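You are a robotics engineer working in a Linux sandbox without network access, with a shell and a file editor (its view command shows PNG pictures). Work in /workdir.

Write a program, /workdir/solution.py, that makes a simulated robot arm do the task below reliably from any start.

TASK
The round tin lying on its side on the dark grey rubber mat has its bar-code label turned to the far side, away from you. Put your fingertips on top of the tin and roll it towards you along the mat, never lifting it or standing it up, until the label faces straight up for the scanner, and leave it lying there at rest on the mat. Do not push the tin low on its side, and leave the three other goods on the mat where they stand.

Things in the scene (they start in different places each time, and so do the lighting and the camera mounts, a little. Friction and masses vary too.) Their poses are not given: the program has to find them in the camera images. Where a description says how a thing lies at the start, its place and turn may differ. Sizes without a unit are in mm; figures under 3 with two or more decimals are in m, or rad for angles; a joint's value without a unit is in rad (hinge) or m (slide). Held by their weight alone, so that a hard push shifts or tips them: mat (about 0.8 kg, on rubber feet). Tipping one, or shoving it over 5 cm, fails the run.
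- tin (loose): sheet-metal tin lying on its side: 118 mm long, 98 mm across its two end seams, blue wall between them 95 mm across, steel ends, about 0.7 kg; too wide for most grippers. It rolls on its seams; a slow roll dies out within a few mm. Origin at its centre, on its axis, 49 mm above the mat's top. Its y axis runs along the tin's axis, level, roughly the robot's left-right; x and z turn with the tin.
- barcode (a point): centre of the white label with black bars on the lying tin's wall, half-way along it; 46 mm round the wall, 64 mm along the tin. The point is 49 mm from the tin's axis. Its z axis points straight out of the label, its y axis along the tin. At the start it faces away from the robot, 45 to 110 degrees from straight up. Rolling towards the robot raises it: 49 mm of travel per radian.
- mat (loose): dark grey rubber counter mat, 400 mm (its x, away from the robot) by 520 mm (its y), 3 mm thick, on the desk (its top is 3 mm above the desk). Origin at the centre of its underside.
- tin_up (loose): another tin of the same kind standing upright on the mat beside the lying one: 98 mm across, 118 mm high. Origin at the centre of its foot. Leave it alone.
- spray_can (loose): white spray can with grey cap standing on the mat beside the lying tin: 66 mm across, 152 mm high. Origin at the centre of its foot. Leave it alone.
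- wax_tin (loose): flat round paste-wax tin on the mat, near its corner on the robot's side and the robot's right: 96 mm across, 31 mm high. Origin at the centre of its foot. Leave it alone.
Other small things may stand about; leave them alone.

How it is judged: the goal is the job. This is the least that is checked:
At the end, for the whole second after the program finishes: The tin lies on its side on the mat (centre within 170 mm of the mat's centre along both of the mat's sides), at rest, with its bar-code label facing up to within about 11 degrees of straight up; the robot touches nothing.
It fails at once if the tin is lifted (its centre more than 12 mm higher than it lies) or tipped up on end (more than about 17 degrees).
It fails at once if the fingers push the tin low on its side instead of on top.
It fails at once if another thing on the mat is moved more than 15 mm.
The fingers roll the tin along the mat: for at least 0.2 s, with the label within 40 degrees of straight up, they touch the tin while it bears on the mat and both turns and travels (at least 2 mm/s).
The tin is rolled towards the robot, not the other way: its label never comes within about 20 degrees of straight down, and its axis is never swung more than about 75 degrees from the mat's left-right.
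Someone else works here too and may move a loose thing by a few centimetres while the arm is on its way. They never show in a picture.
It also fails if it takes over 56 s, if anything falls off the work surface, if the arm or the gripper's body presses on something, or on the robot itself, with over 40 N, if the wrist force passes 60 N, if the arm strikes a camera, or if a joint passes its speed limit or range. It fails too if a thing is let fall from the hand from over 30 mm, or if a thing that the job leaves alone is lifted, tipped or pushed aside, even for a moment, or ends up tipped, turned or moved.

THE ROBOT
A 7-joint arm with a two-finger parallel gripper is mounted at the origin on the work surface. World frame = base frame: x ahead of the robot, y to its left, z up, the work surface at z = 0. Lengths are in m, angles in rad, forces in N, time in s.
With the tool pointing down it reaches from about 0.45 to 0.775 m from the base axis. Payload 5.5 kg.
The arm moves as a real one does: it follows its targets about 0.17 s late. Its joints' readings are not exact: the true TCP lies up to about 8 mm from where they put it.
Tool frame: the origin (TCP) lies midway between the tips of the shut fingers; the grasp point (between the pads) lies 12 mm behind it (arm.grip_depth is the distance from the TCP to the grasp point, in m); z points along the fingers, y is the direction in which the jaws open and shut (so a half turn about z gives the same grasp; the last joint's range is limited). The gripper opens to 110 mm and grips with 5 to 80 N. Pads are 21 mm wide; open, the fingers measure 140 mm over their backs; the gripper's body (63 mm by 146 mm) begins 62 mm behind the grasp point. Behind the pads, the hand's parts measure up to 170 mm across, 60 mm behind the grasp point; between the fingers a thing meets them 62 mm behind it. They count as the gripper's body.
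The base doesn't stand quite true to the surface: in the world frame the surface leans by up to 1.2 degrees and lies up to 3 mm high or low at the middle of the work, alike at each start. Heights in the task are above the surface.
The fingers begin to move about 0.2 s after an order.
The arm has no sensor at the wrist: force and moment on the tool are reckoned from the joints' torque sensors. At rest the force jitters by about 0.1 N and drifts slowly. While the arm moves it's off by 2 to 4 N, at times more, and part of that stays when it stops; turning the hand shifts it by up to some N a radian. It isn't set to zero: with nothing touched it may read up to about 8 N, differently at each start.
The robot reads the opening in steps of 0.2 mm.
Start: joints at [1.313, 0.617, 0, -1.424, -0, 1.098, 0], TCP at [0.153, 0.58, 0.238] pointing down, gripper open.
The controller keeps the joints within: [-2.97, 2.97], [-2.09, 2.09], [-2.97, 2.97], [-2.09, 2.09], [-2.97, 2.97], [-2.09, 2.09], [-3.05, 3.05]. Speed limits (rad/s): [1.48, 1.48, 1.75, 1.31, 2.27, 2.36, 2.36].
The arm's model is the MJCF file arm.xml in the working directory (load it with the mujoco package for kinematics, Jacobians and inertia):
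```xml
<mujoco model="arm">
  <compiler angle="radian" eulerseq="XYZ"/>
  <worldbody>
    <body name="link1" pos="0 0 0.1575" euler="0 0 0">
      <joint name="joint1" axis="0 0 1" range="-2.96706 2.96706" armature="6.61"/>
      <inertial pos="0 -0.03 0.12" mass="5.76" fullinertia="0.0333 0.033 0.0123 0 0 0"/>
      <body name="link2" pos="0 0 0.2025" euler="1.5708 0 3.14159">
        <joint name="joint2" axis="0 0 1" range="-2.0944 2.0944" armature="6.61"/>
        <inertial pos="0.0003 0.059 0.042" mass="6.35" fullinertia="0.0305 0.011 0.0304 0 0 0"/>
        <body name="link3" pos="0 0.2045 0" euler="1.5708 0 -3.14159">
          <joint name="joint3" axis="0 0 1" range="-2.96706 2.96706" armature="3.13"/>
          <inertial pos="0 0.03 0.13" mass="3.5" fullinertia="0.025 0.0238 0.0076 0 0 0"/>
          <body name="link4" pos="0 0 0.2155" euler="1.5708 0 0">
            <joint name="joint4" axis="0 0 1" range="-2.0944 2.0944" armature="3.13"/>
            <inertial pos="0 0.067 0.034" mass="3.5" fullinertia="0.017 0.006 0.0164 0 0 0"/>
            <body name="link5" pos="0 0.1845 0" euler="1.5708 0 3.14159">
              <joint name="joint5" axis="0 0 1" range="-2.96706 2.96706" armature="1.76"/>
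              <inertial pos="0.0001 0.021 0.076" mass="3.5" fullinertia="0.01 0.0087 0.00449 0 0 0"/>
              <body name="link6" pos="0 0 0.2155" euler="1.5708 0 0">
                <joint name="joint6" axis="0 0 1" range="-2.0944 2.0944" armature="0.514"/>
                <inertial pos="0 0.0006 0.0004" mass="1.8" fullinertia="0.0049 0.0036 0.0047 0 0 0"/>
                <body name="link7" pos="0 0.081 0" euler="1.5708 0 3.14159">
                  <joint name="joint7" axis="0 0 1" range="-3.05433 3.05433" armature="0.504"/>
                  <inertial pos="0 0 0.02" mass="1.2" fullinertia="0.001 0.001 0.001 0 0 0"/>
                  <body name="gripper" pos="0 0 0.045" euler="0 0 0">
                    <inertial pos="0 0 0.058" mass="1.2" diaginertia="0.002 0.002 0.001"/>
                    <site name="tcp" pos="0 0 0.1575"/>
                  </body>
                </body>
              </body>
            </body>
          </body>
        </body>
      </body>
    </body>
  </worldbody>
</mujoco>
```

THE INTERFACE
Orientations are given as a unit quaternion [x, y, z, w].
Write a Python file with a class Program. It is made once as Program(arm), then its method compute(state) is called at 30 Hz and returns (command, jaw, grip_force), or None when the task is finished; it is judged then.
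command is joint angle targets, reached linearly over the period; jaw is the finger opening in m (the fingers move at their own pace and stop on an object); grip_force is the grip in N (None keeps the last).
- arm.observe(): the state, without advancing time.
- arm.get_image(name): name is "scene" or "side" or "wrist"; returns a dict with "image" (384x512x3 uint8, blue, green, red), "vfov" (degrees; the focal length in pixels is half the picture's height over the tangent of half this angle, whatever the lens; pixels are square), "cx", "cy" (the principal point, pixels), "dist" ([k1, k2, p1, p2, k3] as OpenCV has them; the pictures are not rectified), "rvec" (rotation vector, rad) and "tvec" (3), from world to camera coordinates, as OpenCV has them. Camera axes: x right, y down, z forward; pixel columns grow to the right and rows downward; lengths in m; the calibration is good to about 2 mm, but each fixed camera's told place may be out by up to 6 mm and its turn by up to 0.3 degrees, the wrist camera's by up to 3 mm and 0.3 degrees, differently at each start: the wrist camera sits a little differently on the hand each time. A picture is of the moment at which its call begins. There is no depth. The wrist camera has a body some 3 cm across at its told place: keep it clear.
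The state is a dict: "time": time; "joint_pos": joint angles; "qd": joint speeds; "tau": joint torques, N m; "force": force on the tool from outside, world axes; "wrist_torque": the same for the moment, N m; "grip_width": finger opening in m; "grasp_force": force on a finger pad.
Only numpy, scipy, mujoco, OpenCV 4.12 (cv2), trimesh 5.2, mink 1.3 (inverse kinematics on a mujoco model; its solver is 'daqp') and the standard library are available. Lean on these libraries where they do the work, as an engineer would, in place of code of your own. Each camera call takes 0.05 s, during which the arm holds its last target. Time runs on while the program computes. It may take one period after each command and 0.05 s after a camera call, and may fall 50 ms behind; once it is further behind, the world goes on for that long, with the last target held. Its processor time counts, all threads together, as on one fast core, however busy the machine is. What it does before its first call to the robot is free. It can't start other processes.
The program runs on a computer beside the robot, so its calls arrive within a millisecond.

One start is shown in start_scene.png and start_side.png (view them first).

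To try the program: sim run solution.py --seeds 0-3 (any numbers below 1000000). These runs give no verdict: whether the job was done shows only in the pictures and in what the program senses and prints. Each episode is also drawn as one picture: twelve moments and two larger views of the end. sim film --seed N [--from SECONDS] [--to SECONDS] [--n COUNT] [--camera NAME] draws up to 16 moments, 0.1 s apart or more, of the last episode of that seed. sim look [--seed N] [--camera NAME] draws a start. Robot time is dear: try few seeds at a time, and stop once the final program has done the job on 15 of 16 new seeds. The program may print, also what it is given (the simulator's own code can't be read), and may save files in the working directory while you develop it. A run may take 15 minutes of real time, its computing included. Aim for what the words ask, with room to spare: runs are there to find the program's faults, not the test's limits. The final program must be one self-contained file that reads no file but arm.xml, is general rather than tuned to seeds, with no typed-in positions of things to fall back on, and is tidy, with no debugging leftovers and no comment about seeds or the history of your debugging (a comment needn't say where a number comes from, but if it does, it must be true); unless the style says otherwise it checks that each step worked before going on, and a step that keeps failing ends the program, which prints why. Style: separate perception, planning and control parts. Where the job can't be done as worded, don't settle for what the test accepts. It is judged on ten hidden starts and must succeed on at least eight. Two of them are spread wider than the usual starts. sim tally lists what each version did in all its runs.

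View /workdir/start_scene.png

View /workdir/start_side.png

```bash
cd /workdir; ls -la; sim --help; nproc; python -V
```

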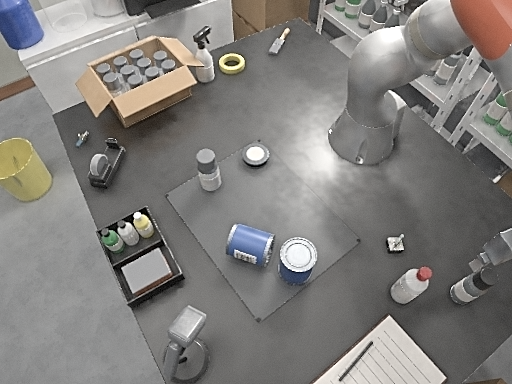

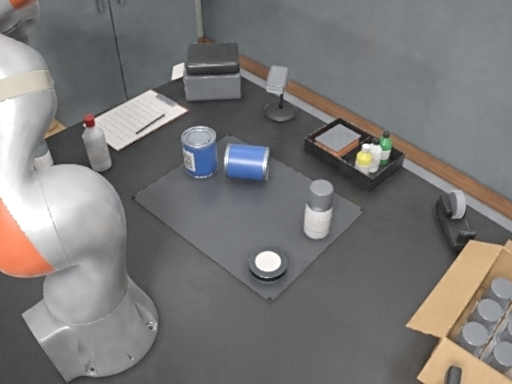

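```text
total 572
drwxr-xr-x  3 agent agent   4096 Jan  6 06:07 .
drwxr-xr-x 23 root  root    4096 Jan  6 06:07 ..
-rw-r--r--  1 agent agent   2241 Jan  1  1970 arm.xml
drwxr-xr-x  2 agent agent   4096 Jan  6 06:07 pics
-rw-r--r--  1 agent agent 309016 Jan  1  1970 start_scene.png
-rw-r--r--  1 agent agent 255255 Jan  1  1970 start_side.png
usage: sim [-h] {run,look,film,tally} ...

positional arguments:
  {run,look,film,tally}

options:
  -h, --help            show this help message and exit
4
Python 3.13.15
```

```bash
cd /workdir; sim run --help; sim look --help; sim film --help; mkdir -p dev; cat > dev/grab.py <<'E'
import numpy as np, pickle, os, time
class Program:
    def __init__(s, arm):
        s.arm=arm
        d={n:arm.get_image(n) for n in ("scene","side","wrist")}
        d['st']=arm.observe()
        for n in ("scene","side","wrist"): print(n,{k:v for k,v in d[n].items() if k!='image'})
        print(d['st'], [a for a in dir(arm) if a[0]!='_'], os.getcwd())
        pickle.dump(d,open('/workdir/dev/g_%d.pkl'%int(time.time()*1000),'wb'))
    def compute(s,st): return None
E
sim run dev/grab.py --seeds 0-1; ls dev pics
```

```text
usage: sim run [-h] [--seeds SEEDS] [--film] program

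positional arguments:
  program

options:
  -h, --help     show this help message and exit
  --seeds SEEDS
  --film
usage: sim look [-h] [--seed SEED] [--camera CAMERA]

options:
  -h, --help       show this help message and exit
  --seed SEED
  --camera CAMERA
usage: sim film [-h] [--seed SEED] [--from START] [--to STOP] [--n N]
                [--camera CAMERA]

options:
  -h, --help       show this help message and exit
  --seed SEED
  --from START
  --to STOP
  --n N
  --camera CAMERA
seed 0: ran (1.45 s)
  peaks (forces smoothed over 0.04 s; joint_speed as a share of its limit): {'wrist_N': 0.02, 'joint_speed': 0.0}
  printed:
    scene {'vfov': 57.18985221380483, 'cx': 256.980132654374, 'cy': 189.65475285161034, 'dist': array([-0.09105815,  0.        ,  0.        ,  0.        ,  0.        ]), 'rvec': array([ 0.73032547,  2.7949564 , -0.74966219]), 'tvec': array([ 0.40398204, -0.17553034,  1.30362885])}
    side {'vfov': 44.037952437221875, 'cx': 259.3357393110067, 'cy': 193.93827012046663, 'dist': array([-0.18632981,  0.        ,  0.        ,  0.        ,  0.        ]), 'rvec': array([ 2.17317212, -0.87116275,  0.36727529]), 'tvec': array([-0.35679383,  0.29026902,  1.02667913])}
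    wrist {'vfov': 50.761505793293296, 'cx': 255.16956920693062, 'cy': 189.68738293681346, 'dist': array([-0.12650901,  0.        ,  0.        ,  0.        ,  0.        ]), 'rvec': array([-2.80756441,  0.36400999,  0.05741141]), 'tvec': array([-0.02311609,  0.53123944,  0.5669314 ])}
    {'time': 0.15, 'joint_pos': array([ 1.31298778e+00,  6.17304042e-01, -2.58474120e-06, -1.42439805e+00,
           -1.58105007e-06,  1.09830311e+00,  4.59952223e-06]), 'qd': array([-0.00340439, -0.00158112,  0.00022343, -0.00170368,  0.0011731 ,
           -0.00182107,  0.00173044]), 'tau': array([ -0.28817196, -63.01041909,  -0.36571518,  24.35416123,
            -0.41578937,   1.19679436,   0.22120757]), 'force': array([ 2.0872557 ,  2.8607643 , -4.71960762]), 'wrist_torque': array([ 0.59041551, -0.18863282,  0.17899146]), 'grasp_force': 0.0, 'grip_width': 0.110425} ['IKError', 'get_image', 'grip_depth', 'observe'] /workdir
seed 1: ran (1.45 s)
  peaks (forces smoothed over 0.04 s; joint_speed as a share of its limit): {'wrist_N': 0.02, 'joint_speed': 0.0}
  printed:
    scene {'vfov': 57.18985221380483, 'cx': 256.980132654374, 'cy': 189.65475285161034, 'dist': array([-0.09105815,  0.        ,  0.        ,  0.        ,  0.        ]), 'rvec': array([ 0.77713985,  2.78118086, -0.7384327 ]), 'tvec': array([ 0.39412213, -0.20044915,  1.26634315])}
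    side {'vfov': 44.037952437221875, 'cx': 259.3357393110067, 'cy': 193.93827012046663, 'dist': array([-0.18632981,  0.        ,  0.        ,  0.        ,  0.        ]), 'rvec': array([ 2.16464914, -0.91289387,  0.34645988]), 'tvec': array([-0.33642864,  0.30878689,  1.03216715])}
    wrist {'vfov': 50.761505793293296, 'cx': 255.16956920693062, 'cy': 189.68738293681346, 'dist': array([-0.12650901,  0.        ,  0.        ,  0.        ,  0.        ]), 'rvec': array([-2.80756441,  0.36400999,  0.05741141]), 'tvec': array([-0.02311904,  0.53123907,  0.56693165])}
    {'time': 0.15, 'joint_pos': array([ 1.31299254e+00,  6.17294919e-01, -3.67438316e-06, -1.42440113e+00,
           -2.44649032e-06,  1.09829616e+00,  9.67299040e-06]), 'qd': array([-0.00194885, -0.00010139,  0.00106515,  0.00319263, -0.00176339,
            0.00360788,  0.00028059]), 'tau': array([ -0.40630666, -61.24858502,  -0.49997306,  25.93031722,
            -0.44513712,  -0.35167702,   0.14426553]), 'force': array([ 0.10719757, -3.54295134, -1.26658022]), 'wrist_torque': array([-0.01077293, -0.04710318,  0.14811344]), 'grasp_force': 0.0, 'grip_width': 0.110425} ['IKError', 'get_image', 'grip_depth', 'observe'] /workdir
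2 run
dev:
g_1799215703060.pkl
g_1799215703068.pkl
grab.py

pics:
```

```bash
cd /workdir; for s in 1 2 3 4 5 6; do sim look --seed $s --camera scene;  sim look --seed $s --camera side; done; sim look --seed 1 --camera wrist; ls pics
cat > dev/k.py <<'E'
import pickle,glob,numpy as np,cv2,mujoco
np.set_printoptions(precision=4,suppress=True)
m=mujoco.MjModel.from_xml_path('arm.xml');d=mujoco.MjData(m)
for f in glob.glob('dev/g_*.pkl'):
    g=pickle.load(open(f,'rb'))
    d.qpos[:]=g['st']['joint_pos'];mujoco.mj_kinematics(m,d)
    Rt=d.site_xmat[0].reshape(3,3);pt=d.site_xpos[0]
    print(Rt,pt)
    for n in ('scene','side','wrist'):
        R=cv2.Rodrigues(g[n]['rvec'])[0];c=-R.T@g[n]['tvec'];print(n,c,R[2])
    print(Rt.T@(c-pt),Rt.T@R.T)
E
python dev/k.py
```

```text
picture: /workdir/pics/look_1.png
picture: /workdir/pics/look_2.png
picture: /workdir/pics/look_3.png
picture: /workdir/pics/look_4.png
picture: /workdir/pics/look_5.png
picture: /workdir/pics/look_6.png
picture: /workdir/pics/look_7.png
picture: /workdir/pics/look_8.png
picture: /workdir/pics/look_9.png
picture: /workdir/pics/look_10.png
picture: /workdir/pics/look_11.png
picture: /workdir/pics/look_12.png
picture: /workdir/pics/look_13.png
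look_1.png
look_10.png
look_11.png
look_12.png
look_13.png
look_2.png
look_3.png
look_4.png
look_5.png
look_6.png
look_7.png
look_8.png
look_9.png
[[-0.255  -0.9669  0.0004]
 [-0.9669  0.255   0.0015]
 [-0.0016 -0.     -1.    ]] [0.153  0.5802 0.2375]
scene [0.7766 0.4715 0.9867] [-0.2779 -0.4176 -0.8651]
side [-0.118  -0.6463  0.9178] [ 0.4955  0.5361 -0.6834]
wrist [0.1957 0.6515 0.3761] [-0.0785 -0.2973 -0.9515]
[-0.08   -0.0232 -0.1385] [[ 0.0001  0.9511  0.309 ]
 [-1.      0.      0.0001]
 [ 0.     -0.309   0.9511]]
[[-0.255  -0.9669  0.0004]
 [-0.9669  0.255   0.0015]
 [-0.0016 -0.     -1.    ]] [0.153  0.5802 0.2375]
scene [0.7743 0.4924 1.0255] [-0.2687 -0.4293 -0.8623]
side [-0.1177 -0.6604  0.9031] [ 0.5003  0.5417 -0.6755]
wrist [0.1957 0.6515 0.3761] [-0.0785 -0.2973 -0.9515]
[-0.08   -0.0232 -0.1385] [[ 0.0001  0.9511  0.309 ]
 [-1.      0.      0.0001]
 [ 0.     -0.309   0.9511]]
```

```bash
cd /workdir; python -c "
import cv2,numpy as np
I=[cv2.imread(f'pics/look_{i}.png') for i in range(1,14)];print(I[0].shape)
cv2.imwrite('dev/a.png',np.vstack([np.hstack(I[0:12:2][:3]),np.hstack(I[0:12:2][3:])]))
cv2.imwrite('dev/b.png',np.vstack([np.hstack(I[1:12:2][:3]),np.hstack(I[1:12:2][3:])]))"
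```

View /workdir/dev/a.png

View /workdir/dev/b.png

View /workdir/pics/look_13.png

```text
(384, 512, 3)
```

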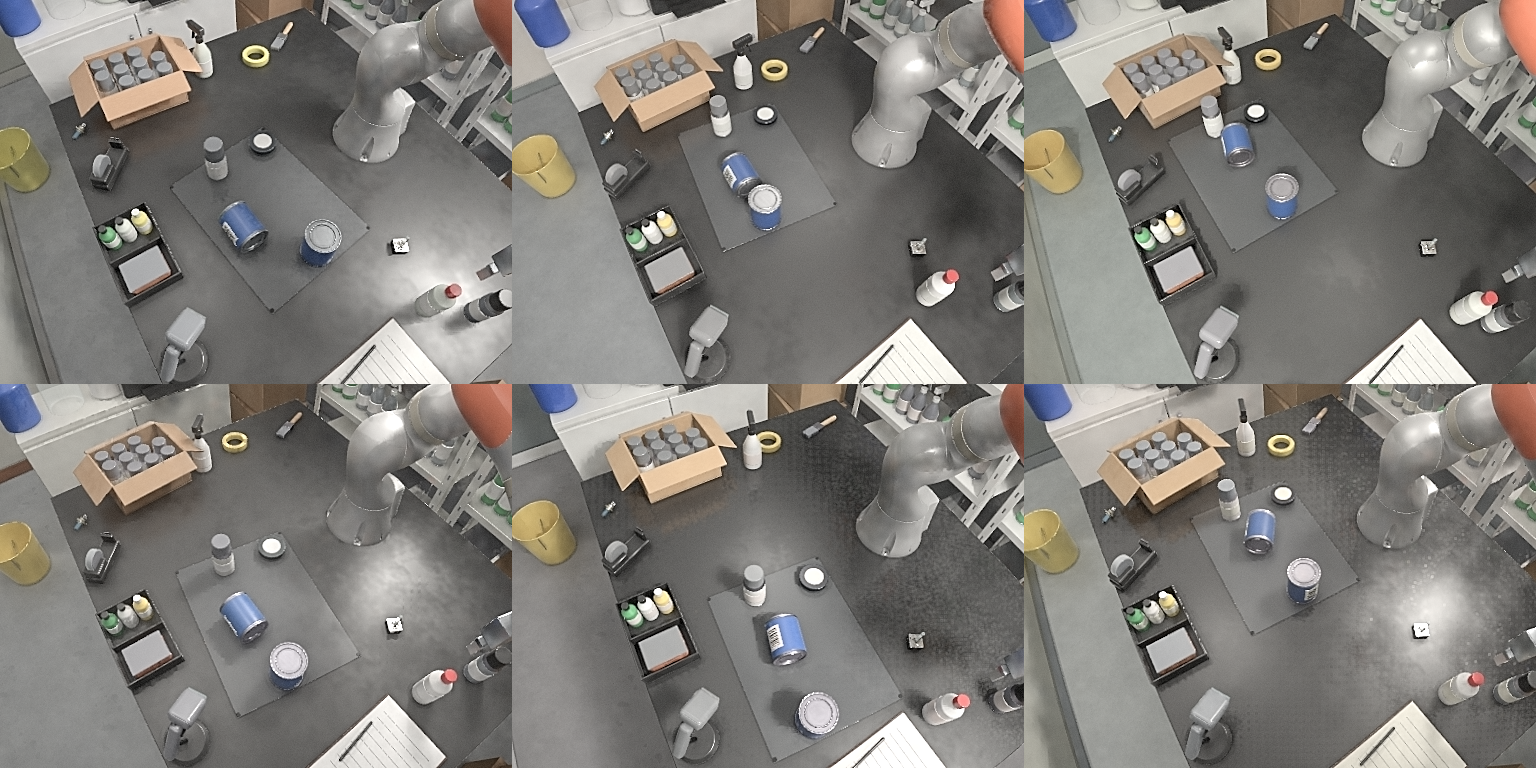

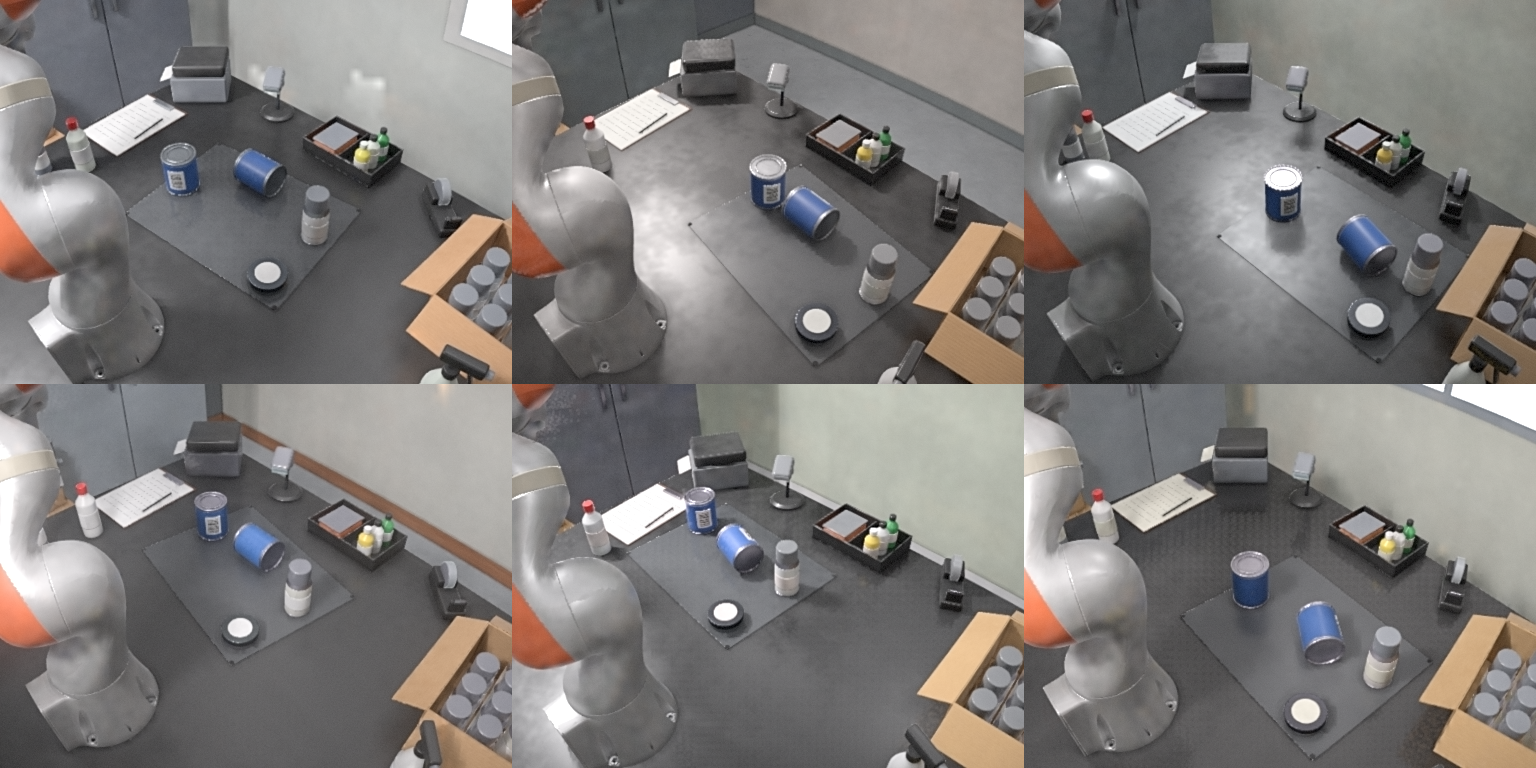

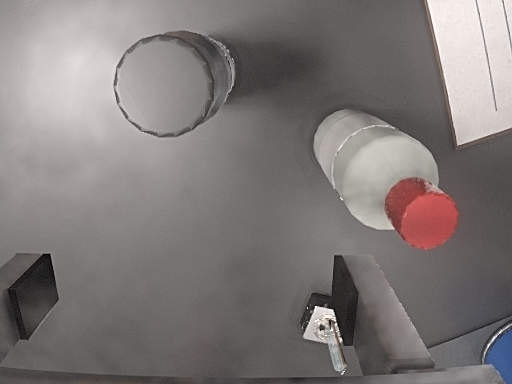

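```bash
cd /workdir; cat > dev/m.py <<'E'
import cv2,numpy as np
I=[cv2.imread(f'pics/look_{i}.png') for i in range(1,13)]
out=[]
for k,im in enumerate(I):
    c=im[90:380,130:420] if k%2==0 else im[70:360,140:430]
    f=c.astype(np.float32)
    b=(f[...,0]-f[...,2])/(f[...,0]+f[...,2]+20)
    out.append(np.vstack([c,cv2.applyColorMap(np.clip(b*500,0,255).astype(np.uint8),cv2.COLORMAP_JET)]))
cv2.imwrite('dev/a.png',np.vstack([np.hstack(out[0::2]),np.hstack(out[1::2])]))
E
python dev/m.py
```

View /workdir/dev/a.png

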